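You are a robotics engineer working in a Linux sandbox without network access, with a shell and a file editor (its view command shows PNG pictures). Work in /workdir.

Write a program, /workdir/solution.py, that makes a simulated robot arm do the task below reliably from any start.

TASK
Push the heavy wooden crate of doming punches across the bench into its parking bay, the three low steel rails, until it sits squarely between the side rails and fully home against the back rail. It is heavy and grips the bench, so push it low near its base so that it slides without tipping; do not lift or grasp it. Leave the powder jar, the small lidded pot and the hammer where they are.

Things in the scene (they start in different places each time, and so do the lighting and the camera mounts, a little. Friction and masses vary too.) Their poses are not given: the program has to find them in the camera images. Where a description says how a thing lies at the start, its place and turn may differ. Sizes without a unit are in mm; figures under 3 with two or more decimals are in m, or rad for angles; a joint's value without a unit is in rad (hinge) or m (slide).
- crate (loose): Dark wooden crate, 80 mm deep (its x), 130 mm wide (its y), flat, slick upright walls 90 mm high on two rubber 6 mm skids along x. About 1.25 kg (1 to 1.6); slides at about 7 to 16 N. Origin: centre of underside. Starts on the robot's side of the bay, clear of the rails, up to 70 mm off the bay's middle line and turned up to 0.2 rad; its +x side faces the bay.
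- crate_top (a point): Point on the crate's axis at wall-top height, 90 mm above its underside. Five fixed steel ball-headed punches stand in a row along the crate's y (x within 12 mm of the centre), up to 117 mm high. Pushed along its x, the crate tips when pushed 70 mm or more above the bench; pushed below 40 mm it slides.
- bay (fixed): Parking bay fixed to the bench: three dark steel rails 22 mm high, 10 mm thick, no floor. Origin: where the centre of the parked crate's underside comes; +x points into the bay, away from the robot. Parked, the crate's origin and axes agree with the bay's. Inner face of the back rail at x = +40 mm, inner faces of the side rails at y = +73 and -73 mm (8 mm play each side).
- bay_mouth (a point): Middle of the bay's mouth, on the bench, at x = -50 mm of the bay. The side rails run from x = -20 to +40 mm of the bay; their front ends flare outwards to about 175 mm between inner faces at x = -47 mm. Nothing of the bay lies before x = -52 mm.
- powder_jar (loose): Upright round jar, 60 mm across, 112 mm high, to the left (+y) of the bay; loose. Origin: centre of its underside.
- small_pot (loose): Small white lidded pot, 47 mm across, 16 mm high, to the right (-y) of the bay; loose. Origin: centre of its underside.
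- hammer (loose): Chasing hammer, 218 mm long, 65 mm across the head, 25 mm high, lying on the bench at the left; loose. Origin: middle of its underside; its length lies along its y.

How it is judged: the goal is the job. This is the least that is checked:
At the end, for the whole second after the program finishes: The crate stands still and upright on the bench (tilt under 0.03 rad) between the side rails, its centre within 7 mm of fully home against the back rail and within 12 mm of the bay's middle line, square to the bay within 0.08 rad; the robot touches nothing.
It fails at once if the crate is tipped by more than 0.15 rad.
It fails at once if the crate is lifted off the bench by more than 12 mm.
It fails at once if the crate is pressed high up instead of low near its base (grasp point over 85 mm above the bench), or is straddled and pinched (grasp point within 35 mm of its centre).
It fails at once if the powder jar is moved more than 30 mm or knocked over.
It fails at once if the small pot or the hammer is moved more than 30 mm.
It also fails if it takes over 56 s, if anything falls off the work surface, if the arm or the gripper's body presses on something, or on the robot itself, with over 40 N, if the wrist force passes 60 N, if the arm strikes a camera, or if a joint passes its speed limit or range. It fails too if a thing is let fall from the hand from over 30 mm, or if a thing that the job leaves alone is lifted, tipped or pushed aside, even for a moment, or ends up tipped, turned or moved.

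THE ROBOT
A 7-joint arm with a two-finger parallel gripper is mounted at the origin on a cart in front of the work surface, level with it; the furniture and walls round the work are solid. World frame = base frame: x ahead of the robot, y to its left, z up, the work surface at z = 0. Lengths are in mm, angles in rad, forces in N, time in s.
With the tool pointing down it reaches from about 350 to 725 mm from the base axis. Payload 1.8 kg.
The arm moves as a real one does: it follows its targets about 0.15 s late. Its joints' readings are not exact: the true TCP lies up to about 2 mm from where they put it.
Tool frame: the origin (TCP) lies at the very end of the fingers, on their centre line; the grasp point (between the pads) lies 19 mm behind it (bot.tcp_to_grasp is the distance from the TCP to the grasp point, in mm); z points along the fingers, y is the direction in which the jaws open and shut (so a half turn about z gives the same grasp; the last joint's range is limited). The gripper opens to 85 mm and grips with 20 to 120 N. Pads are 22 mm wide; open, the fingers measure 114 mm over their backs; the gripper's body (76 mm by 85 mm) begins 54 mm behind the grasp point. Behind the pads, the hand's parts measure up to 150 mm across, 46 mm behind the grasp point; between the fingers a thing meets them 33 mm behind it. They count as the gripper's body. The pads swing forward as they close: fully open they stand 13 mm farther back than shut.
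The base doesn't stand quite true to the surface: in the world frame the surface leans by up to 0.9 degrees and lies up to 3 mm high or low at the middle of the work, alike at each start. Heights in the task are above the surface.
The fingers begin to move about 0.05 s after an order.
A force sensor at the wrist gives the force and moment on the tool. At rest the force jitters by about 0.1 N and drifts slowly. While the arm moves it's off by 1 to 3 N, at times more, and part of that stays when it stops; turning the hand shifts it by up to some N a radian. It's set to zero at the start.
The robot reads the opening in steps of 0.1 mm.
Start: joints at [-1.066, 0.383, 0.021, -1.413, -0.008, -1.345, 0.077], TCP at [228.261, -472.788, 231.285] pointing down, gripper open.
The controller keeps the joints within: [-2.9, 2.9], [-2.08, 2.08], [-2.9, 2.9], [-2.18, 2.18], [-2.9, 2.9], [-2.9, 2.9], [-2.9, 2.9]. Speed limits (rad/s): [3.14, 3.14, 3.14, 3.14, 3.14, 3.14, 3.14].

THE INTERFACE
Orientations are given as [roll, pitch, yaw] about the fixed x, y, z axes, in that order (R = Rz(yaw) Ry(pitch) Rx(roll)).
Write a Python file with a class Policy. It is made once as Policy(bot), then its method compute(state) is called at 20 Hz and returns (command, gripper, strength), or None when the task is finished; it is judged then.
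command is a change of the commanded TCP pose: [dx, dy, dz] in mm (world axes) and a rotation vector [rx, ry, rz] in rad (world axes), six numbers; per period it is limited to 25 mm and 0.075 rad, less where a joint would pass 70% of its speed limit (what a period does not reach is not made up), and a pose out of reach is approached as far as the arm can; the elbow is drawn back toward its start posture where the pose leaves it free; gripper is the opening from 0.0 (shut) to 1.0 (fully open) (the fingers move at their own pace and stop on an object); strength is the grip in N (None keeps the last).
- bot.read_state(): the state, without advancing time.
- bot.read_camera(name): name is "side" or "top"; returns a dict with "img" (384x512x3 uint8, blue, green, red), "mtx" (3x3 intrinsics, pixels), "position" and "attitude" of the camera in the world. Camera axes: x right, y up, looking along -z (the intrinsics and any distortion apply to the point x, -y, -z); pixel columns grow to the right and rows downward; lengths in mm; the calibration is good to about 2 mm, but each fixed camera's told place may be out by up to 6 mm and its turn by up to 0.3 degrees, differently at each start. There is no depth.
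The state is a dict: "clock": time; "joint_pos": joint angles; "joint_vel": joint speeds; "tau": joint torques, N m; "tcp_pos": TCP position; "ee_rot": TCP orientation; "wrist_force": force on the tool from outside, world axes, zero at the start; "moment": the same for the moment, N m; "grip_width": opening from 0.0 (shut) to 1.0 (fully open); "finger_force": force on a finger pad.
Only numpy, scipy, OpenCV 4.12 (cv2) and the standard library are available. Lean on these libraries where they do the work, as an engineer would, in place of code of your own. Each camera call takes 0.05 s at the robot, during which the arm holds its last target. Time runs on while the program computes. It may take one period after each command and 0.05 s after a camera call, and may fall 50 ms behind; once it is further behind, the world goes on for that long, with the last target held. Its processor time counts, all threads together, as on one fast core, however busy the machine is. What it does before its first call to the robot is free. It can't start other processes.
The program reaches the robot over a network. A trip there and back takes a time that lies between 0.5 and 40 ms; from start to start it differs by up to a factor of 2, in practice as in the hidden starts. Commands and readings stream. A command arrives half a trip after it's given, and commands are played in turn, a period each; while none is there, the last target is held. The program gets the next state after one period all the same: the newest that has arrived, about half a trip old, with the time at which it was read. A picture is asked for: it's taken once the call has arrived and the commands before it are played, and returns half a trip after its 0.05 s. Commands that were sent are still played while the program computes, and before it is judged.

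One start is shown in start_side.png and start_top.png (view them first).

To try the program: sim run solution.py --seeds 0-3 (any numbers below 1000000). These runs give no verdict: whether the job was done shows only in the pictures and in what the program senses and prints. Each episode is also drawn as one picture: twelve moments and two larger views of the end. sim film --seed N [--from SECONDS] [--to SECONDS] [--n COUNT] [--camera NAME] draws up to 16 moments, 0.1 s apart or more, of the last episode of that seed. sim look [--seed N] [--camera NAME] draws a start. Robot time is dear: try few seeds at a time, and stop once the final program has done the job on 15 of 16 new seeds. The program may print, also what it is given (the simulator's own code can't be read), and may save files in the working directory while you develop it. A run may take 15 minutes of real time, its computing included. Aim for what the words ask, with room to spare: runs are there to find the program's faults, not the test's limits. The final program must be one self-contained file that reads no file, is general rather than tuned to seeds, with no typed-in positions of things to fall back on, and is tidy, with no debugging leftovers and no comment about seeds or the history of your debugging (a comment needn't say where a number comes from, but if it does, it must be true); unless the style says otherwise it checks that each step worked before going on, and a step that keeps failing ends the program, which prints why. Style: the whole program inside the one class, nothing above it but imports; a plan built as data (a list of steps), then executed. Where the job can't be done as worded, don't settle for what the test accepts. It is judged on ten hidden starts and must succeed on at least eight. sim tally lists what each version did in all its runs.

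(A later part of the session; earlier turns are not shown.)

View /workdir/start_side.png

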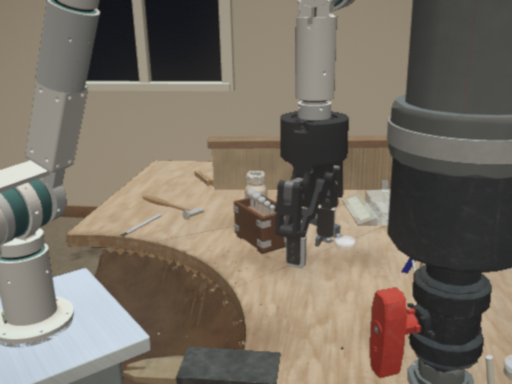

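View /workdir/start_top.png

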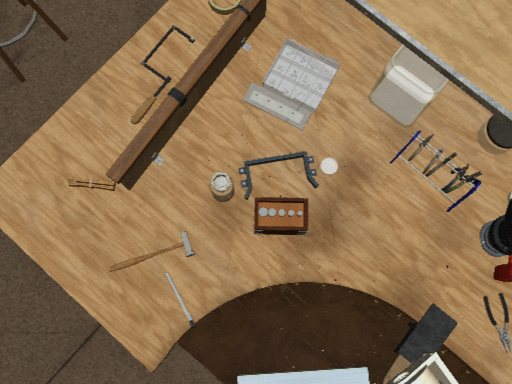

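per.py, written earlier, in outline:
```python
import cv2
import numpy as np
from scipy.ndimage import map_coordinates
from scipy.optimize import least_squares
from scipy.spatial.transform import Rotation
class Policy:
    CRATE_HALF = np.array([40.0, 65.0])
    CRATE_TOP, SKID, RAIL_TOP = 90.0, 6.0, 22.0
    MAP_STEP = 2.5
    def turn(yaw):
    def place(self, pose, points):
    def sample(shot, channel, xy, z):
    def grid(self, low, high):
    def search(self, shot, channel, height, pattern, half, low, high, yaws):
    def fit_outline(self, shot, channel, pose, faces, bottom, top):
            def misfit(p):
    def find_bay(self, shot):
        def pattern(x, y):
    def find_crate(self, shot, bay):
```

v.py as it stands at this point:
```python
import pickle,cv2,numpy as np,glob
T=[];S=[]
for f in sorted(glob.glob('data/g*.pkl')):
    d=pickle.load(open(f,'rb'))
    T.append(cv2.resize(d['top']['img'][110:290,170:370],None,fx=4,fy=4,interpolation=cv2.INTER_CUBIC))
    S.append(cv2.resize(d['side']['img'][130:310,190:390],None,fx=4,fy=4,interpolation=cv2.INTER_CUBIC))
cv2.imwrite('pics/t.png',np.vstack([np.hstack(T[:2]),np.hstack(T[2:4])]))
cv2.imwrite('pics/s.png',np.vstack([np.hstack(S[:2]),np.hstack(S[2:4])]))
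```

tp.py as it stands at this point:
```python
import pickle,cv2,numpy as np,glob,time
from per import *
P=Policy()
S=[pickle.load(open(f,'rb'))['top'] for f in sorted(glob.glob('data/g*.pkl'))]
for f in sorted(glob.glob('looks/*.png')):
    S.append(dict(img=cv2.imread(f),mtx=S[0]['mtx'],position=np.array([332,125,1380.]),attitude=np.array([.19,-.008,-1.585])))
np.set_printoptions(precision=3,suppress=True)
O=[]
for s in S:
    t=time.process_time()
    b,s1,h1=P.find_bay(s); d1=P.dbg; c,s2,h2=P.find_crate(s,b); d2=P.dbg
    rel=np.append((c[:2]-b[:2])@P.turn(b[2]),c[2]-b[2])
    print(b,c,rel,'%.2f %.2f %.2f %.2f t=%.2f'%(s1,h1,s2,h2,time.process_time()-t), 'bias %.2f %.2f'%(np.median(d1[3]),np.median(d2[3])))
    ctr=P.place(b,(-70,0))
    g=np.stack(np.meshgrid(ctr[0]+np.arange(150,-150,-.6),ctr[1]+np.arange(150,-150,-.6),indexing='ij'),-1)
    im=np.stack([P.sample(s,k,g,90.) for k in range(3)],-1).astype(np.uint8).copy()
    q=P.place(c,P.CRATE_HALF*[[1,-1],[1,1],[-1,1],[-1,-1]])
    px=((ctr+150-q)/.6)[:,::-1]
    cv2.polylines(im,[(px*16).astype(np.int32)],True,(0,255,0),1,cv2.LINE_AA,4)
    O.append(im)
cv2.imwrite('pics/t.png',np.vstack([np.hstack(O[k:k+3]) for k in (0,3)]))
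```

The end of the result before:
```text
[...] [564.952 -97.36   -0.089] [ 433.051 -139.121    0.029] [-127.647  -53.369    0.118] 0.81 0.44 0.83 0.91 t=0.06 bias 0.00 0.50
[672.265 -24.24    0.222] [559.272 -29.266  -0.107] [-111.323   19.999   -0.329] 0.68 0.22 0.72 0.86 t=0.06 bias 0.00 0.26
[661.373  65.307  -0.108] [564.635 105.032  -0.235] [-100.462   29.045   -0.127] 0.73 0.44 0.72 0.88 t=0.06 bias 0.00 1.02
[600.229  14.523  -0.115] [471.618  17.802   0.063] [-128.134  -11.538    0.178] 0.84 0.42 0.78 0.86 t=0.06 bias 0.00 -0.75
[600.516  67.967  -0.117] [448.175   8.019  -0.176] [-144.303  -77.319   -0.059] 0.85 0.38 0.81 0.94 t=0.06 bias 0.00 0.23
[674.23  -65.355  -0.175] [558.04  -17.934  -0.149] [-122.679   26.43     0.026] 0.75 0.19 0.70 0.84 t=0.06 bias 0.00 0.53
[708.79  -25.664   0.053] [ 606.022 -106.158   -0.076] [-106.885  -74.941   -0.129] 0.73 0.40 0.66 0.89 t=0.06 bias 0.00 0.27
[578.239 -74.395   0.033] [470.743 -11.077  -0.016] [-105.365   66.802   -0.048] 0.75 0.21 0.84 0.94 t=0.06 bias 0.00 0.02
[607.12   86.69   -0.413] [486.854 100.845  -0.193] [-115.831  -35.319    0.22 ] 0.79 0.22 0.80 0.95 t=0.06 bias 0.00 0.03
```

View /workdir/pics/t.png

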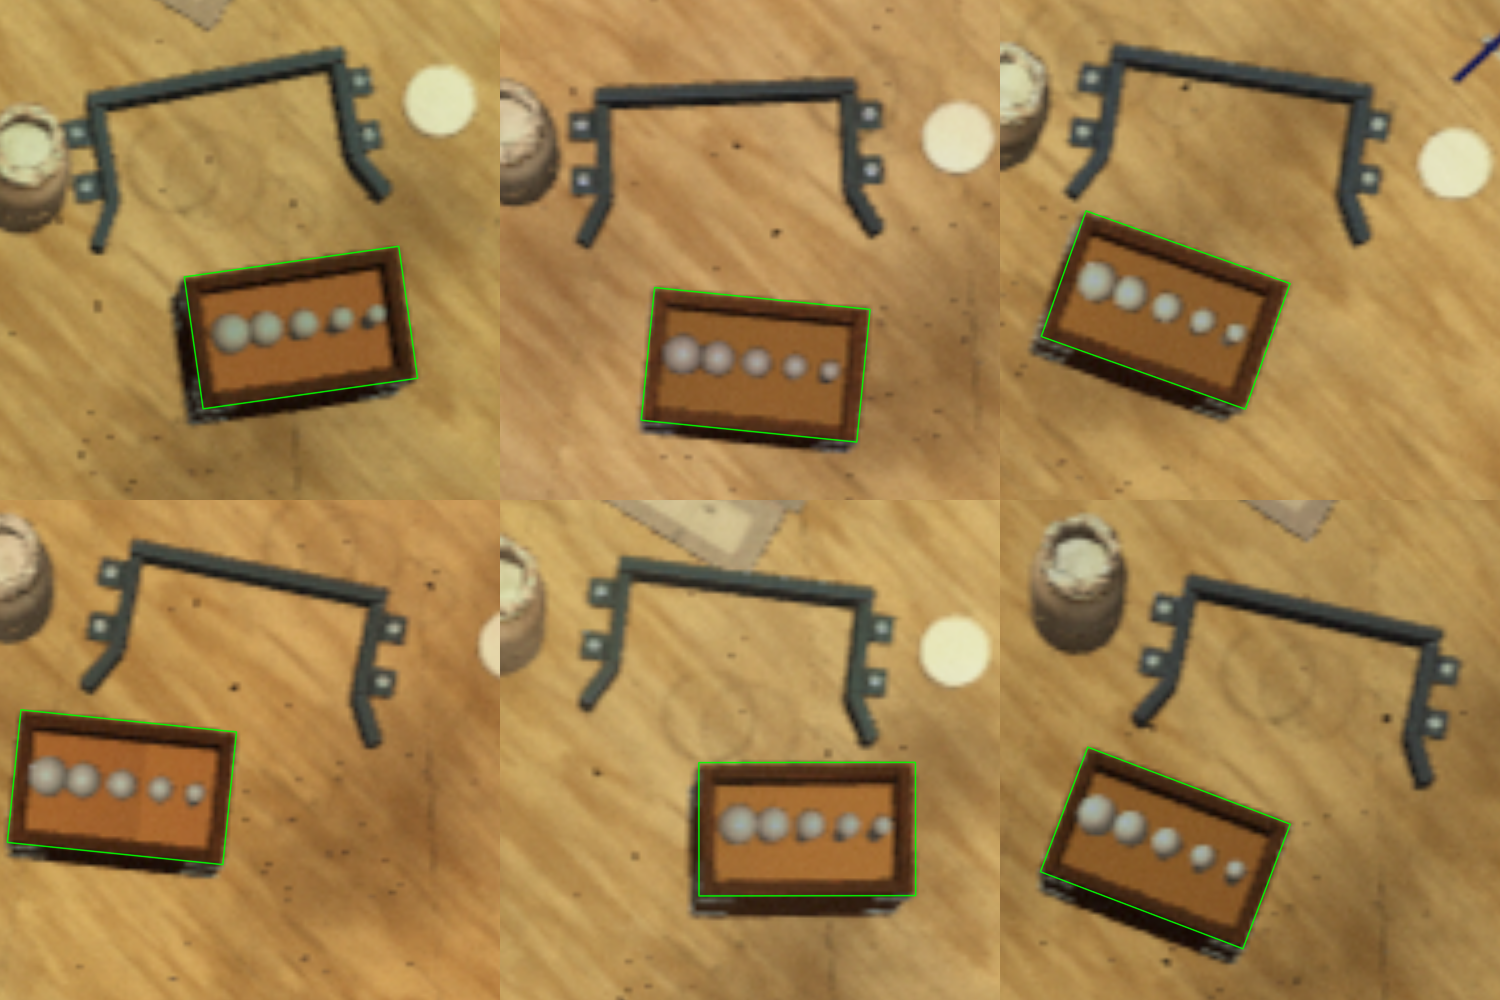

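```bash
cd /workdir; sed -i 's/faces = \[((40, -66).*/faces = [((40, 66), (40, -66)), ((50, -78), (50, 78)), ((-18, 73), (32, 73)), ((32, -73), (-18, -73))]/' per.py; python3 tp.py
```

```text
[681.741 -53.576   0.181] [555.437 -87.151   0.142] [-130.288  -10.251   -0.039] 0.81 1.00 0.74 0.88 t=0.06 bias 0.50 0.27
[630.678  47.295   0.038] [493.643  34.579  -0.101] [-137.416   -7.569   -0.138] 0.84 1.00 0.84 0.97 t=0.06 bias 0.26 0.24
[ 621.223 -129.809   -0.162] [505.252 -77.619  -0.343] [-122.874   32.793   -0.18 ] 0.76 1.00 0.74 0.86 t=0.06 bias 0.51 0.29
[618.311  14.854  -0.195] [516.114  95.49   -0.103] [-115.9     59.275    0.093] 0.74 1.00 0.79 0.96 t=0.06 bias 0.50 0.24
[712.708 -12.703  -0.127] [585.603 -47.337   0.004] [-121.7    -50.44     0.131] 0.85 0.99 0.73 0.86 t=0.06 bias 0.50 0.76
[639.726 -45.87   -0.216] [522.545  43.104  -0.363] [-133.526   61.795   -0.147] 0.77 1.00 0.73 0.88 t=0.06 bias 0.49 -0.54
[605.98  128.324  -0.158] [475.247 112.005  -0.31 ] [-126.542  -36.67    -0.152] 0.84 1.00 0.85 0.93 t=0.06 bias 0.25 0.74
[728.142  30.403  -0.084] [593.831 108.383  -0.29 ] [-140.385   66.426   -0.206] 0.81 0.99 0.74 0.92 t=0.06 bias 0.73 0.04
[685.999 -22.656   0.132] [567.788 -31.705   0.215] [-118.373    6.611    0.083] 0.76 0.98 0.74 0.75 t=0.06 bias 0.49 -0.34
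[659.754  43.621  -0.249] [528.905  27.043  -0.309] [-122.714  -48.351   -0.06 ] 0.81 1.00 0.72 0.93 t=0.06 bias 0.48 -0.74
[588.453  29.779  -0.102] [463.383 -23.674   0.043] [-118.994  -65.88     0.145] 0.86 1.00 0.79 0.88 t=0.06 bias 0.25 0.25
[722.337 -49.044  -0.048] [585.009 -58.387  -0.01 ] [-136.718  -15.951    0.038] 0.80 0.97 0.68 0.94 t=0.06 bias 0.75 -0.49
[565.206 115.185  -0.234] [463.039 150.361  -0.207] [-107.545   10.475    0.028] 0.72 1.00 0.87 0.93 t=0.06 bias 0.23 0.28
[675.931  52.758  -0.182] [556.678 107.01   -0.169] [-127.116   31.721    0.013] 0.79 1.00 0.77 0.91 t=0.06 bias 0.25 0.49
[591.861  55.77    0.015] [465.427  -6.231   0.209] [-127.371  -60.053    0.193] 0.83 1.00 0.87 0.86 t=0.06 bias 0.25 0.51
[561.498 -32.918  -0.182] [457.492  54.562  -0.336] [-118.154   67.155   -0.154] 0.77 1.00 0.85 0.97 t=0.06 bias 0.25 0.27
[567.044   7.366   0.035] [441.33   71.107   0.168] [-123.414   68.087    0.133] 0.83 1.00 0.89 0.87 t=0.06 bias 0.23 0.63
[699.827  30.375  -0.199] [593.393  99.872  -0.311] [-118.089   47.043   -0.112] 0.74 1.00 0.74 0.95 t=0.06 bias 0.51 0.71
[691.141 -29.55   -0.012] [566.095 -17.155  -0.179] [-125.19    10.855   -0.166] 0.81 0.98 0.68 0.94 t=0.06 bias 0.74 0.26
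[ 573.617 -107.733   -0.086] [ 433.049 -139.141    0.028] [-137.354  -43.355    0.114] 0.81 1.00 0.84 0.91 t=0.06 bias 0.22 0.50
[672.548 -33.66    0.025] [559.278 -29.271  -0.107] [-113.125    7.224   -0.132] 0.68 1.00 0.73 0.86 t=0.06 bias 0.47 0.26
[669.372  54.279  -0.106] [564.653 105.099  -0.236] [-109.516   39.436   -0.13 ] 0.73 1.00 0.73 0.89 t=0.06 bias 0.50 1.00
[611.085  24.952  -0.117] [471.598  17.795   0.063] [-137.706  -23.344    0.179] 0.84 1.00 0.78 0.88 t=0.06 bias 0.48 -0.78
[589.615  56.894  -0.126] [448.18    8.021  -0.176] [-134.167  -66.268   -0.05 ] 0.85 1.00 0.82 0.94 t=0.06 bias 0.22 0.23
[672.206 -68.063   0.003] [558.046 -17.913  -0.149] [-113.991   50.533   -0.152] 0.75 1.00 0.70 0.86 t=0.06 bias 0.49 0.53
[718.743 -36.297   0.055] [ 606.039 -106.142   -0.076] [-116.399  -63.498   -0.131] 0.73 1.00 0.66 0.88 t=0.06 bias 0.50 0.24
[583.042 -86.058  -0.083] [470.712 -11.059  -0.015] [-118.146   65.455    0.068] 0.75 0.99 0.84 0.94 t=0.06 bias 0.25 0.02
[607.9    93.372  -0.21 ] [486.861 100.847  -0.193] [-119.932  -17.961    0.017] 0.79 1.00 0.80 0.95 t=0.06 bias 0.25 0.01
```

```bash
cd /workdir; cat > probe.py <<'E'
import numpy as np, pickle
from scipy.spatial.transform import Rotation as R
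class Policy:
    def __init__(s,bot):
        s.bot=bot; s.g=None; s.log=[]; s.shots=[]
    def ori(s,yaw,tilt): return R.from_euler('z',yaw)*R.from_euler('y',-tilt)*R.from_euler('x',np.pi)
    def go(s,p,r,T,g):
        p=np.array(p,float); n=int(T*20); p0,r0=s.p,s.r; rv=(r*r0.inv()).as_rotvec()
        for i in range(1,n+13):
            u=min(i/n,1); u=u*u*(3-2*u)
            pn=p0+u*(p-p0); rn=R.from_rotvec(u*rv)*r0
            c=np.r_[pn-s.p,(rn*s.r.inv()).as_rotvec()]; s.p,s.r=pn,rn
            s.log.append((s.st,pn,rn.as_rotvec()))
            yield c,g,40
        print(p,s.st['tcp_pos'].round(1),(r*R.from_euler('xyz',s.st['ee_rot']).inv()).as_rotvec().round(3),s.st['joint_pos'].round(2),s.st['wrist_force'].round(1),s.st['grip_width'])
        s.shots.append((s.st,s.bot.read_camera('top'),s.bot.read_camera('side')))
    def run(s):
        s.p=s.st['tcp_pos'].copy(); s.r=R.from_euler('xyz',s.st['ee_rot'])
        yield from s.go((480,-100,230),s.ori(0,0),2,.7)
        yield from s.go((520,0,170),s.ori(0,.35),1.5,.7)
        yield from s.go((520,150,170),s.ori(-np.pi/2,.35),2.5,.4)
        yield from s.go((520,0,170),s.ori(0,.2),2,0)
        yield from s.go((520,-200,170),s.ori(np.pi/2,.35),2.5,1)
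        pickle.dump((s.log,s.shots),open('data/probe.pkl','wb'))
    def compute(s,st):
        s.st=st
        if s.g is None: s.g=s.run()
        return next(s.g,None)
E
sim run probe.py --seeds 1; cat > fk.py <<'E'
import pickle,numpy as np
from scipy.spatial.transform import Rotation as R
from scipy.optimize import least_squares
def fk(q,L):
    r=np.eye(3);p=np.zeros(3)
    for i,(ax,sg,l) in enumerate(zip('zyzyzyz',[1,1,1,-1,1,-1,1],[L[0],0,L[1],0,L[2],0,L[3]])):
        r=r@R.from_euler(ax,sg*q[i]).as_matrix(); p=p+r[:,2]*l
    return p,r
if __name__=='__main__':
    log,sh=pickle.load(open('data/probe.pkl','rb'))
    f=lambda L:np.concatenate([fk(s['joint_pos'],L)[0]-s['tcp_pos'] for s,_,_ in log[::4]])
    o=least_squares(f,[300,390,390,340]);print(o.x,np.abs(o.fun).max())
    for s,p,r in log[:60:3]: print(round(s['clock'],3),(s['tcp_pos']-p).round(1),s['wrist_force'].round(1))
E
python3 fk.py; ls pics
```

```text
seed 1: ran (15.4 s)
  peaks (forces smoothed over 0.04 s; joint_speed as a share of its limit): {'wrist_N': 1.03, 'joint_speed': 0.5}
  printed:
    [ 480. -100.  230.] [ 475.  -102.4  230.6] [ 0.013 -0.003  0.002] [-0.33  0.27  0.26 -1.58 -0.08 -1.31 -0.05] [0.1 1.  0. ] 0.6999297423887587
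    [520.   0. 170.] [514.4  -2.7 171. ] [ 0.013 -0.002  0.007] [ 0.02  0.19  0.09 -1.91 -0.1  -0.69  0.17] [0.1 0.7 0.1] 0.6999297423887587
    [520. 150. 170.] [516.  149.1 170. ] [-0.002 -0.013  0.005] [ 0.6   0.59 -0.14 -1.37 -0.23 -1.37  2.12] [0.1 0.2 0.2] 0.4001990632318501
    [520.   0. 170.] [515.4  -2.  171.7] [ 0.014 -0.001  0.002] [ 0.05  0.28  0.04 -1.76 -0.06 -0.91  0.12] [ 0.1  0.7 -0.2] 0.0
    [ 520. -200.  170.] [ 515.6 -201.9  170.6] [0.002 0.012 0.005] [-0.64  0.56  0.27 -1.32  0.18 -1.41 -2.02] [-0.2  1.1  0. ] 0.9996604215456675
seed 1 drawn, picture: /workdir/pics/film_5_1.png
1 run
[189.69272577 521.83213765 339.09796508 371.7760914 ] 43.729309522553194
0.0 [-0.5 -0.7  0. ] [0. 0. 0.]
0.15 [ -7.1 -10.5   0.5] [-0.4  0.6 -0.2]
0.3 [-18.3 -25.3   2.4] [-0.3 -0.1  0.2]
0.45 [-25.9 -35.6   1.6] [-0.7 -0.1 -0. ]
0.6 [-31.5 -43.9   1.4] [-0.   0.5 -0.2]
0.75 [-35.3 -50.3   1.5] [ 0.5  0.6 -2.4]
0.9 [-37.7 -54.1   1.7] [-0.   0.7 -0.1]
1.05 [-38.6 -55.6   1.7] [-1.3  0.   1.4]
1.2 [-38.  -54.4   1.8] [ 0.3  0.4 -0.9]
1.35 [-35.9 -50.8   1.8] [0.1 0.6 0.6]
1.5 [-34.  -43.9   1.7] [ 0.   0.5 -0.5]
1.65 [-28.8 -33.2   1.5] [-0.6  2.6 -0.6]
1.8 [-21.8 -22.1   1.6] [-0.5  1.6  1.1]
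1.95 [-12.9  -8.5   1.4] [ 1.5  1.9 -0.5]
2.1 [-6.   0.1  1. ] [ 0.5  1.6 -0.4]
2.25 [-5.  -1.9  0.9] [ 0.9  1.2 -0.4]
2.4 [-6.1 -6.5  0.8] [0.6 0.6 0.3]
2.55 [-5.7 -3.6  0.5] [ 0.1  1.4 -0.7]
2.817 [-5.1 -2.7  2.3] [-0.   0.7 -0. ]
2.967 [ -6.2 -11.8   6.6] [-0.1  0.7  0.7]
film_5_1.png
look_1.png
look_10.png
look_11.png
look_12.png
look_13.png
look_14.png
look_15.png
look_16.png
look_17.png
look_18.png
look_19.png
look_2.png
look_20.png
look_21.png
look_22.png
look_23.png
look_24.png
look_25.png
look_3.png
look_4.png
look_5.png
look_6.png
look_7.png
look_8.png
look_9.png
m.png
s.png
t.png
```

```bash
cd /workdir; cat > fk.py <<'E'
import pickle,numpy as np,itertools
from scipy.spatial.transform import Rotation as R
from scipy.optimize import least_squares
def fk(q,L,sg):
    r=np.eye(3);p=np.zeros(3)
    for i,(ax,s,l) in enumerate(zip('zyzyzyz',sg,[L[0],0,L[1],0,L[2],0,L[3]])):
        r=r@R.from_euler(ax,s*q[i]).as_matrix(); p=p+r[:,2]*l
    return p,r
if __name__=='__main__':
    log,sh=pickle.load(open('data/probe.pkl','rb'))
    for a,b,c in itertools.product([1,-1],repeat=3):
        sg=[1,1,a,-1,b,-1,c]
        f=lambda L:np.concatenate([fk(s['joint_pos'],L,sg)[0]-s['tcp_pos'] for s,_,_ in log[::8]])
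        o=least_squares(f,[300,390,390,340]);print(sg,o.x,np.abs(o.fun).max(),[(R.from_euler('xyz',s['ee_rot']).inv()*R.from_matrix(fk(s['joint_pos'],o.x,sg)[1])).as_rotvec().round(2) for s,_,_ in log[::100]])
E
python3 fk.py
```

View /workdir/pics/film_5_1.png

```text
[1, 1, 1, -1, 1, -1, 1] [193.06568013 519.83003209 339.70415966 372.94445942] 44.18403856037705 [array([-0.  , -0.  , -3.14]), array([-0.  , -0.  , -3.14]), array([ 0.  , -0.  , -3.14])]
[1, 1, 1, -1, 1, -1, -1] [193.06568013 519.83003209 339.70415966 372.94445942] 44.18403856037705 [array([0.  , 0.  , 2.99]), array([0.  , 0.  , 2.72]), array([-0.  , -0.  ,  2.89])]
[1, 1, 1, -1, -1, -1, 1] [ 179.71153418   94.21151252  527.18100662 -125.46664201] 88.84329184869125 [array([0.  , 0.01, 3.14]), array([ 0.04,  0.2 , -2.96]), array([ 0.02,  0.16, -3.05])]
[1, 1, 1, -1, -1, -1, -1] [ 179.71153418   94.21151252  527.18100662 -125.46664201] 88.84329184869125 [array([-0.  ,  0.01,  2.99]), array([ 0.  , -0.2 ,  2.88]), array([ 0.  , -0.16,  2.96])]
[1, 1, -1, -1, 1, -1, 1] [ 51.14188382 800.91179096 202.56122855 546.78912461] 197.14257886099793 [array([-0.  , -0.03, -3.09]), array([-0.  , -0.09, -3.04]), array([ 0.  , -0.08, -3.03])]
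[1, 1, -1, -1, 1, -1, -1] [ 51.14188382 800.91179096 202.56122855 546.78912461] 197.14257886099793 [array([0.  , 0.03, 3.04]), array([-0.02,  0.08,  2.82]), array([-0.01,  0.08,  2.99])]
[1, 1, -1, -1, -1, -1, 1] [-157.24815872  251.11999973  457.99182543 -295.96840848] 207.31631733148367 [array([-0.  , -0.04, -3.1 ]), array([ 0.02,  0.11, -2.87]), array([ 0.01,  0.08, -2.95])]
[1, 1, -1, -1, -1, -1, -1] [-157.24815872  251.11999973  457.99182543 -295.96840848] 207.31631733148367 [array([-0.  ,  0.04,  3.04]), array([ 0.  , -0.12,  2.99]), array([ 0.  , -0.08,  3.08])]
```

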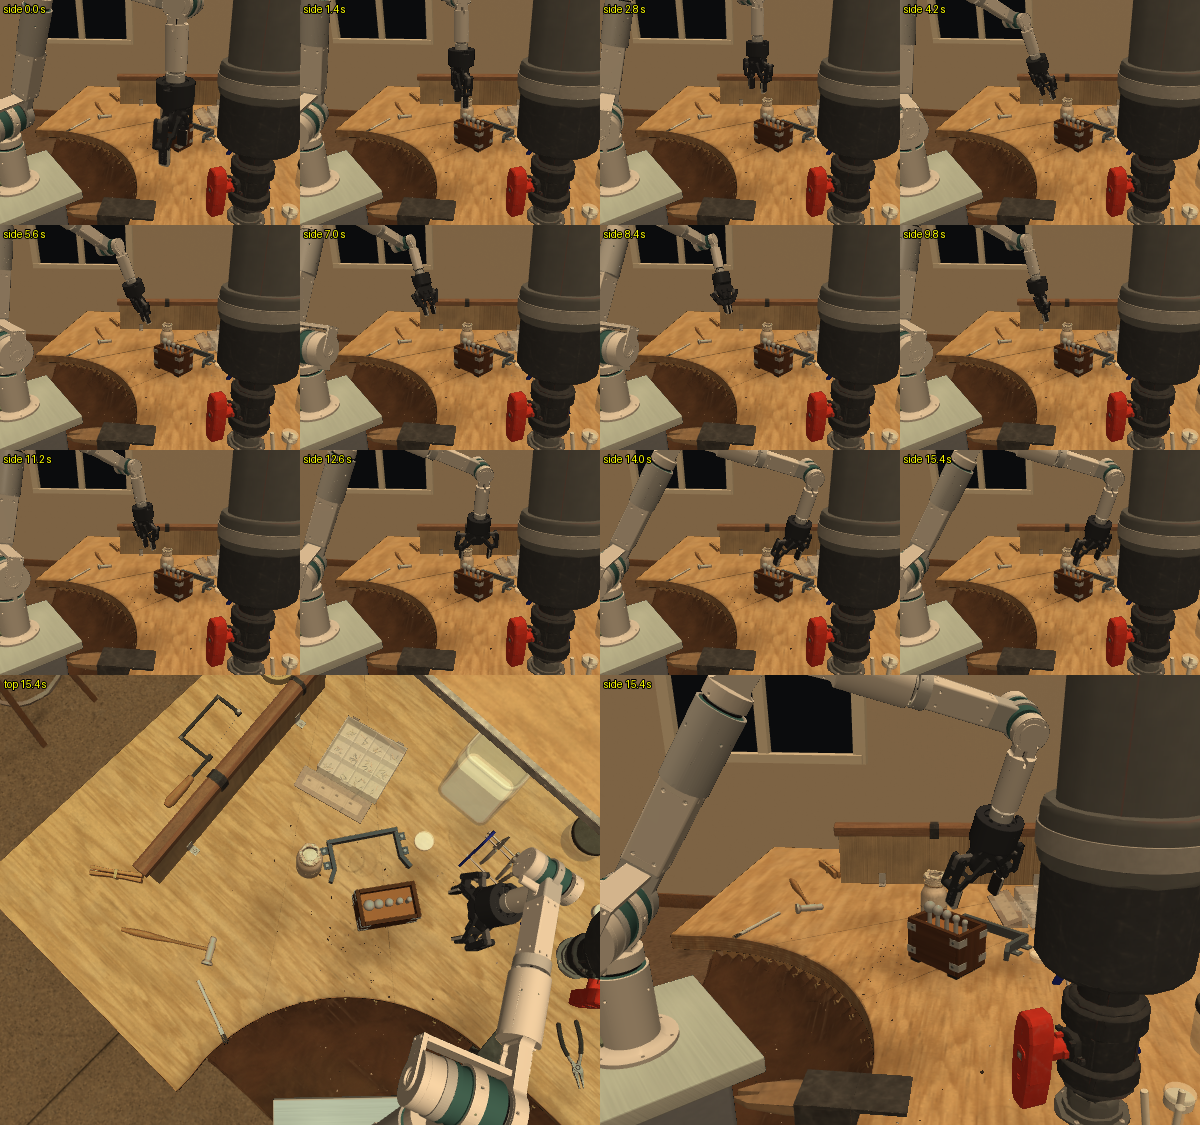

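```bash
cd /workdir; cat > fk.py <<'E'
import pickle,numpy as np,itertools
from scipy.spatial.transform import Rotation as R
np.set_printoptions(precision=2,suppress=True,linewidth=150)
def rots(q):
    r=np.eye(3);o=[r]
    for i,(ax,s) in enumerate(zip('zyzyzyz',[1,1,1,-1,1,-1,1])):
        r=r@R.from_euler(ax,s*q[i]).as_matrix(); o.append(r)
    return o
if __name__=='__main__':
    log,sh=pickle.load(open('data/probe.pkl','rb'))
    A=np.vstack([np.hstack(rots(s['joint_pos'])) for s,_,_ in log]);b=np.concatenate([s['tcp_pos'] for s,_,_ in log])
    x=np.linalg.lstsq(A,b,rcond=1e-7)[0];print(x.reshape(-1,3),np.abs(A@x-b).max())
    T=[];
    for st,t,s in sh: T.append(np.vstack([t['img'],s['img']]))
    import cv2
    cv2.imwrite('pics/t.png',np.hstack(T[1:]))
    st,t,s=sh[-1]
    cv2.imwrite('pics/s.png',np.hstack([cv2.resize(t['img'][130:384,330:],None,fx=4,fy=4),cv2.resize(s['img'][130:384,330:],None,fx=4,fy=4)]))
    print(t['position'],t['attitude'],s['position'],s['attitude'])
E
python3 fk.py
```

View /workdir/pics/t.png

View /workdir/pics/s.png

```text
[[ -0.    -0.   106.82]
 [ -0.    30.37 106.82]
 [  0.    30.37 220.62]
 [ -0.   -28.81 220.62]
 [ -0.   -28.81 183.32]
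 [  0.   -19.87 183.32]
 [  0.   -19.87 154.5 ]
 [  0.     0.   154.5 ]] 5.968558980384842e-13
[ 335.21  125.68 1365.  ] [ 0.18 -0.02 -1.59] [-132.51 -891.09  566.28] [ 1.18  0.   -0.64]
```

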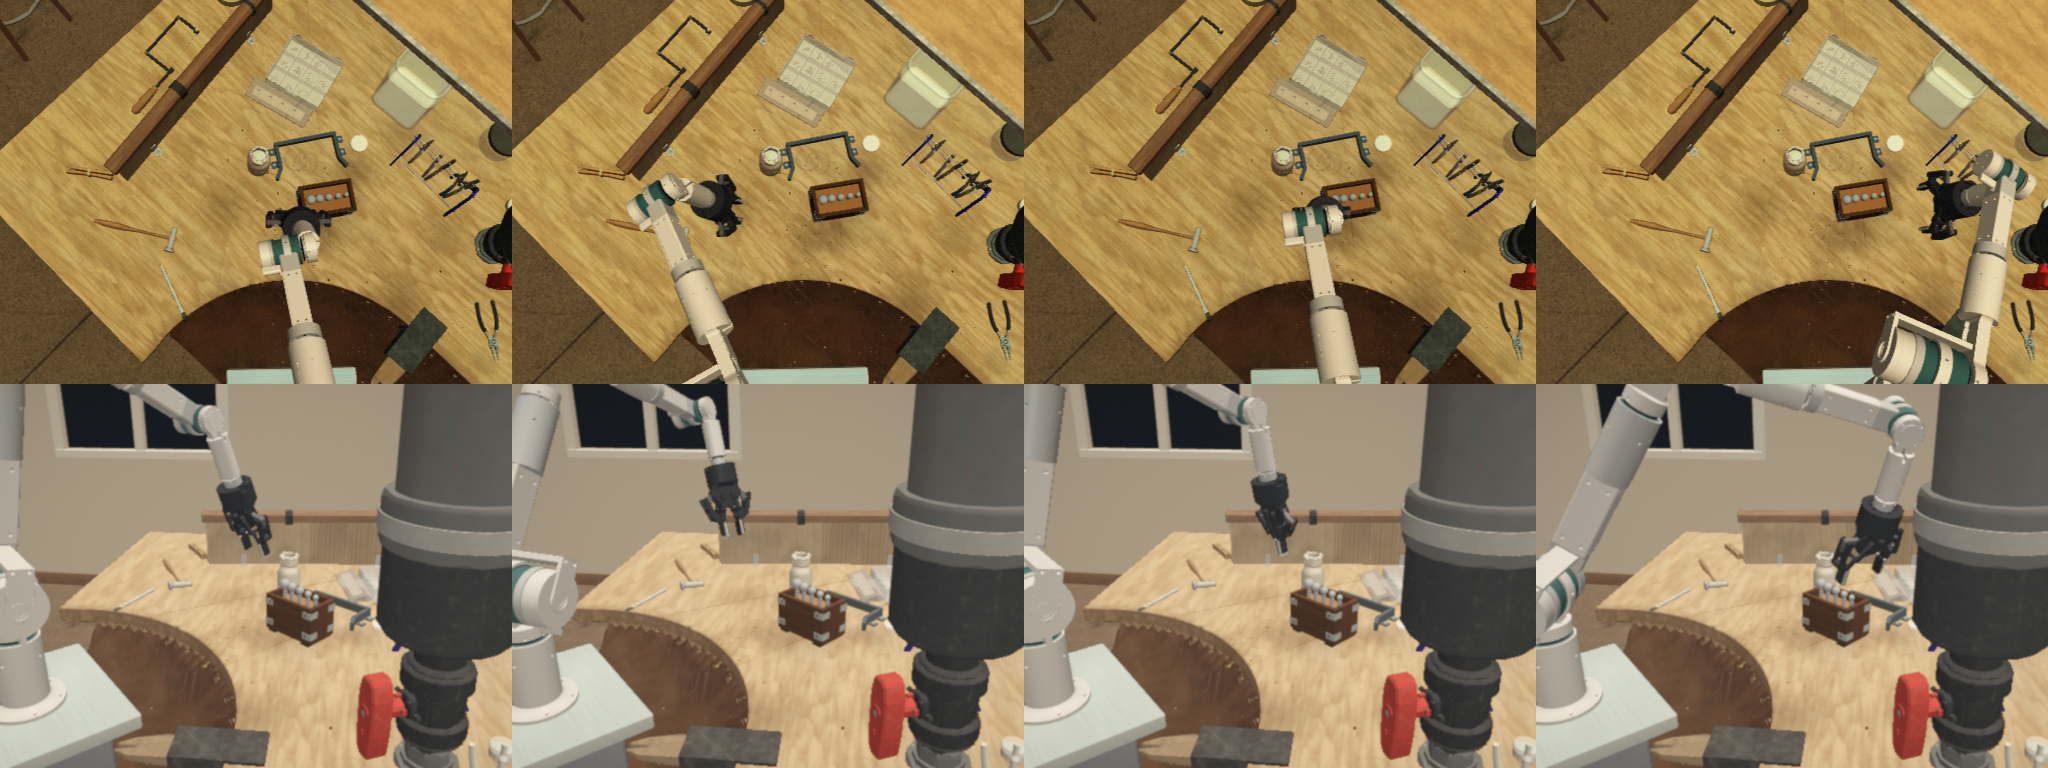

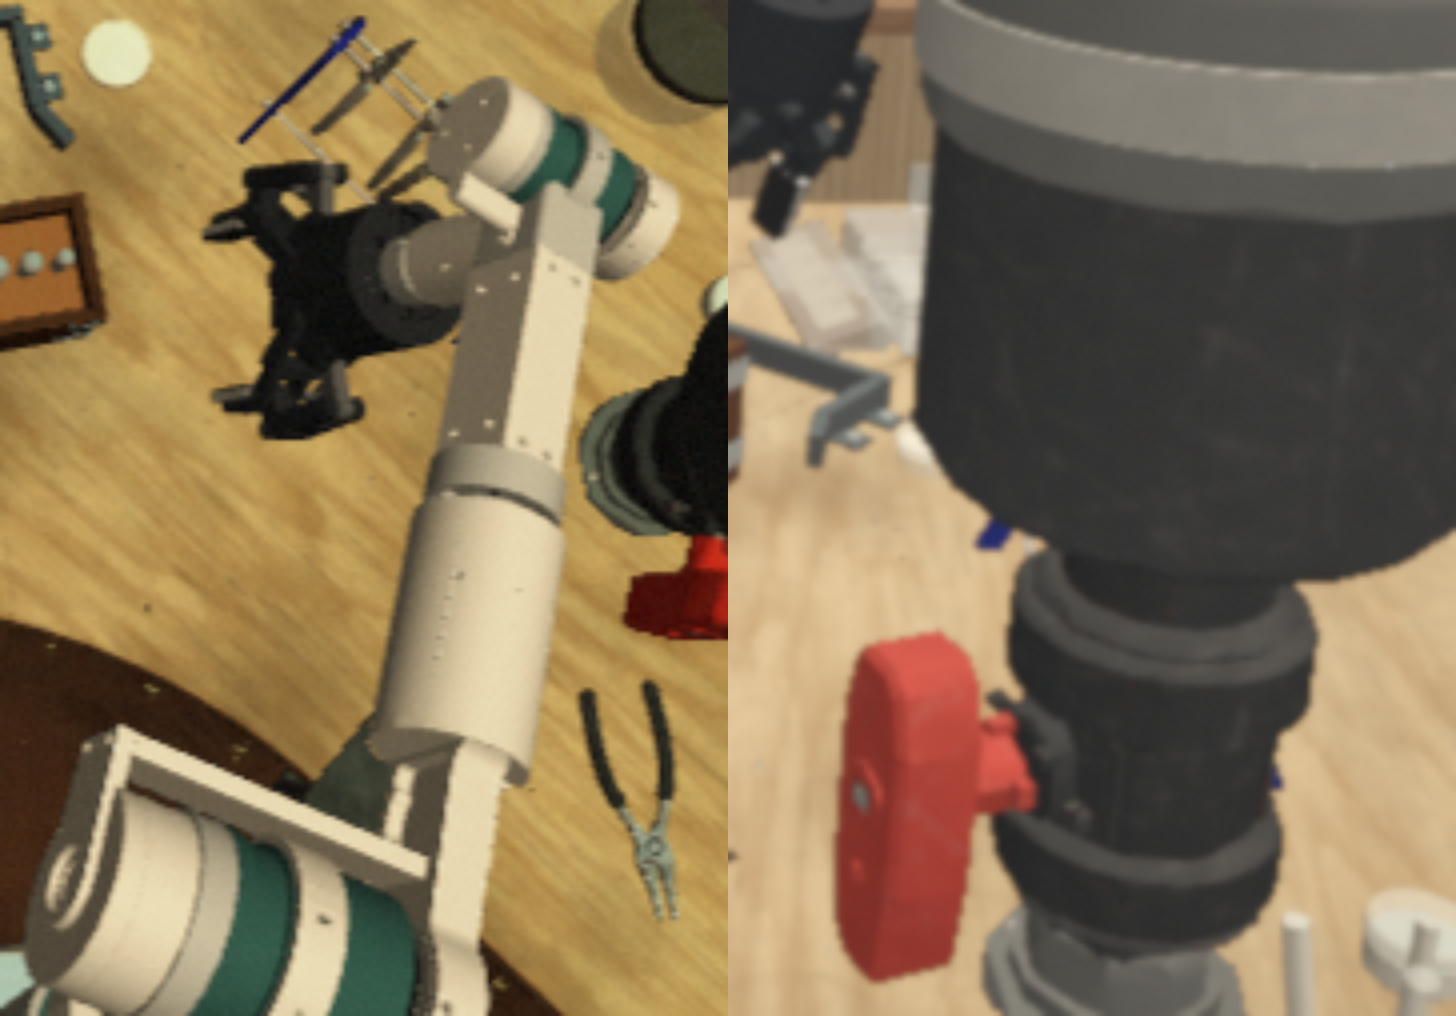

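```bash
cd /workdir; for s in $(seq 34 89); do p=$(sim look --seed $s --camera top | sed 's/picture: //'); mv $p looks/s$s.png; done; cat > dist.py <<'E'
import pickle,cv2,numpy as np,glob
from per import *
P=Policy()
np.set_printoptions(precision=2,suppress=True,linewidth=150)
G=[pickle.load(open(f,'rb')) for f in sorted(glob.glob('data/g*.pkl'))]
ref=G[1]['top']
def ray(s,u,v):
    d=np.linalg.inv(s['mtx'])@[u,v,1]; return Rotation.from_euler('xyz',s['attitude']).apply(d*[1,-1,-1])
def onz(s,u,v,z):
    d=ray(s,u,v); return s['position']+d*(z-s['position'][2])/d[2]
sift=cv2.SIFT_create(contrastThreshold=0.01)
k0,d0=sift.detectAndCompute(cv2.cvtColor(ref['img'],6),None)
out={}
for f in sorted(glob.glob('looks/*.png')):
    im=cv2.imread(f);k,d=sift.detectAndCompute(cv2.cvtColor(im,6),None)
    m=[a for a,b in cv2.BFMatcher().knnMatch(d0,d,k=2) if a.distance<.75*b.distance]
    A=np.array([k0[a.queryIdx].pt for a in m]);B=np.array([k[a.trainIdx].pt for a in m])
    H,inl=cv2.findHomography(A,B,cv2.RANSAC,1.);inl=inl.ravel()>0
    W=np.array([onz(ref,*a,0) for a in A[inl]])
    def r(x):
        l=(W-x[:3])@Rotation.from_euler('xyz',x[3:]).as_matrix();p=(l*[1,-1,-1])@ref['mtx'].T
        return (p[:,:2]/p[:,2:]-B[inl]).ravel()
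    x=least_squares(r,np.r_[ref['position'],ref['attitude']],x_scale=[1e3]*3+[1]*3).x
    s=dict(img=im,mtx=ref['mtx'],position=x[:3],attitude=x[3:])
    b,s1,h1=P.find_bay(s);c,s2,h2=P.find_crate(s,b)
    rel=np.append((c[:2]-b[:2])@P.turn(b[2]),c[2]-b[2])
    out[f]=(s,b,c,rel,np.array([s1,h1,s2,h2]))
pickle.dump(out,open('data/looks.pk','wb'))
for f,(s,b,c,rel,q) in sorted(out.items(),key=lambda t:np.hypot(*P.place(t[1][1],(t[1][3][0],0)))): print(f[6:9],b,c,rel,q)
print(onz(ref,497,245,60),onz(ref,480,245,60))
sd=G[1]['side']
for u,v in((391,140),(390,220),(455,300),(455,380)): d=ray(sd,u,v);print(u,v,[(sd['position']+d*t).round() for t in (650,700,750)])
E
python3 dist.py
```

```text
s54 [568.14 -63.88   0.04] [430.8  -74.44  -0.12] [-137.64   -5.56   -0.15] [0.8  1.   0.81 0.93]
s34 [552.54 114.92   0.06] [424.36 148.99   0.22] [-125.75   42.15    0.16] [0.85 1.   0.91 0.95]
s78 [579.12  13.97   0.14] [449.83   6.57   0.07] [-129.08   10.54   -0.07] [0.83 1.   0.87 0.88]
s87 [580.43  70.18  -0.  ] [453.    27.94  -0.  ] [-127.3   -42.61   -0.  ] [0.85 1.   0.85 0.92]
s83 [ 574.54 -127.96   -0.07] [ 441.95 -153.13   -0.11] [-130.43  -34.67   -0.04] [0.81 1.   0.8  0.92]
s25 [ 583.04 -137.32   -0.05] [ 440.53 -172.62    0.06] [-140.69  -41.98    0.11] [0.82 0.99 0.8  0.92]
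s73 [593.47   3.46   0.2 ] [475.23 -86.61   0.06] [-133.57  -65.2    -0.14] [0.82 0.99 0.77 0.91]
s59 [595.12  57.88  -0.04] [458.56  17.52   0.14] [-134.64  -46.39    0.19] [0.85 1.   0.84 0.86]
s45 [590.08  36.07   0.13] [461.2   60.12   0.17] [-124.76   40.31    0.04] [0.84 1.   0.82 0.99]
s22 [595.62  -2.22   0.07] [464.83  58.96   0.2 ] [-126.47   69.67    0.13] [0.84 1.   0.89 0.93]
s20 [597.27  28.98   0.01] [470.22 -32.11   0.2 ] [-127.9   -59.29    0.19] [0.84 1.   0.86 0.86]
s88 [591.56   7.64   0.08] [475.77 -53.99   0.  ] [-120.32  -52.24   -0.08] [0.76 0.99 0.82 0.93]
s21 [590.47 -60.1   -0.16] [481.6   27.87  -0.31] [-121.41   69.64   -0.15] [0.77 1.   0.83 0.99]
s16 [593.09  24.17  -0.06] [467.72 -35.41   0.09] [-121.74  -66.68    0.14] [0.85 1.   0.76 0.93]
s62 [587.83 -79.05  -0.08] [473.5   -9.1    0.06] [-119.55   60.59    0.14] [0.78 0.99 0.82 0.86]
s60 [576.74 -74.     0.2 ] [463.02 -88.78   0.38] [-114.39    8.05    0.18] [0.71 1.   0.86 0.93]
s49 [593.15  77.28   0.06] [476.42   4.08   0.25] [-120.82  -66.22    0.19] [0.8  1.   0.84 0.92]
s28 [614.1   -8.    -0.18] [473.24  -5.28  -0.01] [-138.98  -23.07    0.18] [0.85 1.   0.79 0.87]
s77 [608.86 -34.65  -0.06] [477.23 -40.89  -0.22] [-131.02  -14.12   -0.16] [0.83 0.99 0.81 0.89]
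s18 [572.11 112.03  -0.16] [464.09 140.48  -0.13] [-111.19   10.7     0.03] [0.72 1.   0.86 0.97]
s37 [612.91 -28.46   0.09] [483.16 -46.    -0.09] [-130.78   -6.23   -0.18] [0.82 1.   0.81 0.91]
s29 [618.94  48.12  -0.09] [477.01  -5.67  -0.14] [-136.55  -66.28   -0.05] [0.83 1.   0.8  0.94]
s86 [612.97  43.87  -0.05] [486.26  93.01  -0.2 ] [-128.86   43.19   -0.15] [0.83 1.   0.85 0.96]
s32 [ 598.27 -111.31   -0.07] [483.28 -36.14  -0.  ] [-119.78   67.28    0.06] [0.77 0.98 0.82 0.94]
s43 [612.21  -7.24   0.14] [496.   -62.04   0.05] [-122.74  -37.97   -0.1 ] [0.8  0.99 0.83 0.96]
s81 [624.52  11.14   0.05] [497.55   6.89  -0.11] [-127.02    2.14   -0.16] [0.81 1.   0.78 0.96]
s12 [615.7  108.84  -0.12] [482.27  89.33  -0.28] [-130.02  -35.77   -0.15] [0.85 1.   0.84 0.98]
s80 [628.18   4.38   0.04] [507.12 -38.72   0.15] [-122.75  -38.02    0.11] [0.79 1.   0.81 0.88]
s85 [618.85 -48.7   -0.01] [505.44  -5.84   0.06] [-113.64   42.26    0.07] [0.74 1.   0.78 0.91]
s47 [614.69  76.85  -0.15] [501.    70.73  -0.02] [-111.4   -23.54    0.14] [0.73 1.   0.78 0.95]
s35 [647.78  64.89   0.19] [525.74 -28.     0.34] [-137.13  -68.68    0.16] [0.84 1.   0.77 0.91]
s70 [626.03 -56.46   0.19] [511.13 -83.94  -0.01] [-118.02   -5.35   -0.2 ] [0.71 0.99 0.76 0.9 ]
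s68 [626.67  36.6    0.06] [514.35  59.3    0.06] [-110.9    28.87    0.01] [0.74 1.   0.8  0.99]
s57 [641.75  77.32  -0.06] [510.72  38.     0.03] [-128.52  -46.89    0.08] [0.85 0.99 0.78 0.93]
s56 [641.52 -47.53   0.1 ] [521.47 -95.66   0.04] [-124.14  -36.28   -0.06] [0.78 1.   0.78 0.91]
s84 [648.6   88.88   0.16] [511.77 102.27   0.07] [-132.98   34.89   -0.09] [0.85 1.   0.82 0.93]
s67 [647.96 -28.82  -0.07] [525.11 -27.92  -0.13] [-122.58   -8.19   -0.06] [0.81 0.99 0.76 0.91]
s33 [643.93  97.17  -0.09] [520.04  91.13  -0.08] [-122.78  -17.62    0.02] [0.81 1.   0.78 0.96]
s71 [660.97  99.01   0.06] [530.79  29.97  -0.06] [-133.91  -61.5    -0.12] [0.83 0.99 0.74 0.96]
s11 [673.86 -50.96  -0.18] [551.51  34.7   -0.33] [-135.95   61.85   -0.15] [0.8  1.   0.73 0.93]
s48 [653.86 104.94   0.08] [529.65 147.44   0.09] [-120.24   52.68    0.01] [0.82 1.   0.76 0.97]
s40 [660.43 -31.93  -0.17] [553.    48.68  -0.24] [-119.57   61.2    -0.06] [0.75 1.   0.72 0.96]
s53 [671.76 104.99   0.18] [532.53 105.62   0.25] [-136.99   24.9     0.08] [0.86 1.   0.74 0.95]
s52 [648.62 113.5   -0.19] [540.06 202.85  -0.39] [-123.63   66.96   -0.2 ] [0.8  0.99 0.81 0.89]
s39 [667.8   14.74  -0.07] [548.59  66.65  -0.18] [-122.67   43.1    -0.11] [0.78 1.   0.76 0.93]
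s89 [672.67 -31.6   -0.19] [561.19  48.47  -0.13] [-124.33   58.15    0.06] [0.75 1.   0.75 0.96]
s36 [670.78 -13.07  -0.03] [551.03  -6.45   0.11] [-119.91    2.61    0.14] [0.77 1.   0.72 0.89]
s63 [686.18 -29.11   0.01] [552.13 -75.25  -0.08] [-134.32  -45.35   -0.08] [0.83 1.   0.7  0.9 ]
s15 [672.21  43.88  -0.18] [542.24  18.47  -0.24] [-123.45  -47.94   -0.06] [0.83 1.   0.72 0.95]
s27 [668.57  27.28  -0.07] [559.55  77.39  -0.19] [-112.06   42.9    -0.13] [0.73 1.   0.7  0.93]
s61 [689.76  17.6    0.09] [557.    76.85   0.27] [-127.03   70.69    0.18] [0.82 1.   0.72 0.89]
s24 [688.05 -26.95   0.  ] [564.38 -17.07  -0.16] [-123.63   10.41   -0.17] [0.81 0.98 0.68 0.93]
s19 [692.07  36.02  -0.17] [568.37  90.49  -0.16] [-131.2    32.5     0.02] [0.8  1.   0.76 0.96]
s30 [677.78 -73.28   0.04] [558.86 -25.68  -0.11] [-117.07   51.98   -0.15] [0.76 0.98 0.68 0.88]
s65 [682.46 -25.06  -0.1 ] [572.57   1.39  -0.29] [-112.03   15.01   -0.19] [0.72 1.   0.73 0.96]
s58 [686.58  30.78  -0.11] [567.04  -4.78  -0.26] [-114.95  -48.4    -0.15] [0.77 1.   0.74 0.94]
s44 [ 689.16 -116.03    0.19] [546.55 -91.77   0.13] [-135.36   51.03   -0.07] [0.84 0.97 0.74 0.88]
s75 [682.14 -56.93   0.08] [567.63 -29.49   0.26] [-112.02   36.3     0.18] [0.75 0.99 0.7  0.92]
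s42 [710.16 -22.3    0.09] [567.56  33.9    0.2 ] [-137.07   68.61    0.11] [0.83 0.99 0.75 0.93]
s76 [711.39  43.52   0.09] [576.92   5.1    0.28] [-137.43  -25.91    0.19] [0.82 1.   0.79 0.88]
s13 [714.35  27.44  -0.09] [582.81 104.03  -0.29] [-137.89   64.46   -0.2 ] [0.82 1.   0.75 0.96]
s50 [710.67  24.92   0.2 ] [576.01  20.75   0.21] [-132.88   22.21    0.01] [0.84 1.   0.78 0.86]
s17 [713.79 -56.1   -0.05] [578.93 -64.57  -0.01] [-134.3   -14.88    0.04] [0.83 0.99 0.71 0.91]
s79 [717.57 -66.95  -0.18] [572.26 -93.01  -0.23] [-138.29  -51.68   -0.05] [0.83 1.   0.71 0.91]
s26 [696.02 -47.19   0.09] [579.97 -49.79  -0.04] [-115.81    7.88   -0.13] [0.68 1.   0.71 0.88]
s38 [695.67 -45.41   0.06] [ 587.06 -115.46    0.06] [-112.5  -63.6    0. ] [0.74 0.99 0.64 0.94]
s23 [705.88   1.58  -0.15] [594.23  70.48  -0.26] [-120.61   51.62   -0.11] [0.73 1.   0.73 0.96]
s69 [706.32 -78.3    0.1 ] [575.81 -44.87   0.07] [-126.49   46.39   -0.03] [0.82 0.98 0.71 0.87]
s55 [712.58  29.18  -0.1 ] [591.42  78.66   0.08] [-125.64   36.62    0.18] [0.73 1.   0.7  0.97]
s66 [717.35   8.49   0.06] [588.86  52.2    0.03] [-125.89   50.72   -0.03] [0.83 1.   0.73 0.93]
s74 [716.15 -12.6    0.07] [592.75 -16.99   0.16] [-123.39    4.57    0.09] [0.76 0.99 0.75 0.88]
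s14 [713.06 -31.76   0.15] [592.38 -42.21   0.24] [-120.89    7.62    0.09] [0.75 0.99 0.75 0.9 ]
s82 [721.09  28.07   0.2 ] [583.71  64.43   0.12] [-127.62   62.52   -0.08] [0.86 1.   0.75 0.92]
s10 [719.35 -50.5   -0.13] [588.81 -83.18  -0.  ] [-125.06  -49.68    0.13] [0.83 0.99 0.7  0.9 ]
s72 [713.81 -74.49  -0.15] [591.83 -82.19  -0.33] [-119.54  -25.52   -0.18] [0.75 0.99 0.65 0.96]
s31 [716.82 -67.51  -0.  ] [ 596.26 -130.57   -0.14] [-120.28  -63.59   -0.13] [0.74 1.   0.63 0.99]
s51 [717.92 -38.62  -0.11] [598.33 -65.36  -0.02] [-116.02  -39.41    0.09] [0.75 1.   0.7  0.95]
s64 [718.6  -12.2   -0.07] [600.32 -61.66  -0.01] [-114.74  -57.17    0.05] [0.74 0.99 0.68 0.88]
s41 [718.83  16.96   0.13] [608.01 -18.49   0.18] [-114.55  -20.38    0.04] [0.67 1.   0.73 0.91]
s46 [716.93 -66.19   0.06] [ 608.05 -129.45    0.16] [-112.23  -57.1     0.1 ] [0.71 0.99 0.66 0.91]
[ 451.19 -510.3    60.  ] [ 451.69 -467.67   60.  ]
391 140 [array([ 353., -485.,  388.]), array([ 392., -454.,  375.]), array([ 430., -422.,  362.])]
390 220 [array([ 334., -516.,  297.]), array([ 371., -486.,  277.]), array([ 408., -457.,  257.])]
455 300 [array([ 380., -593.,  209.]), array([ 421., -569.,  182.]), array([ 462., -546.,  155.])]
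455 380 [array([ 362., -624.,  118.]), array([ 402., -603.,   84.]), array([ 441., -581.,   50.])]
```

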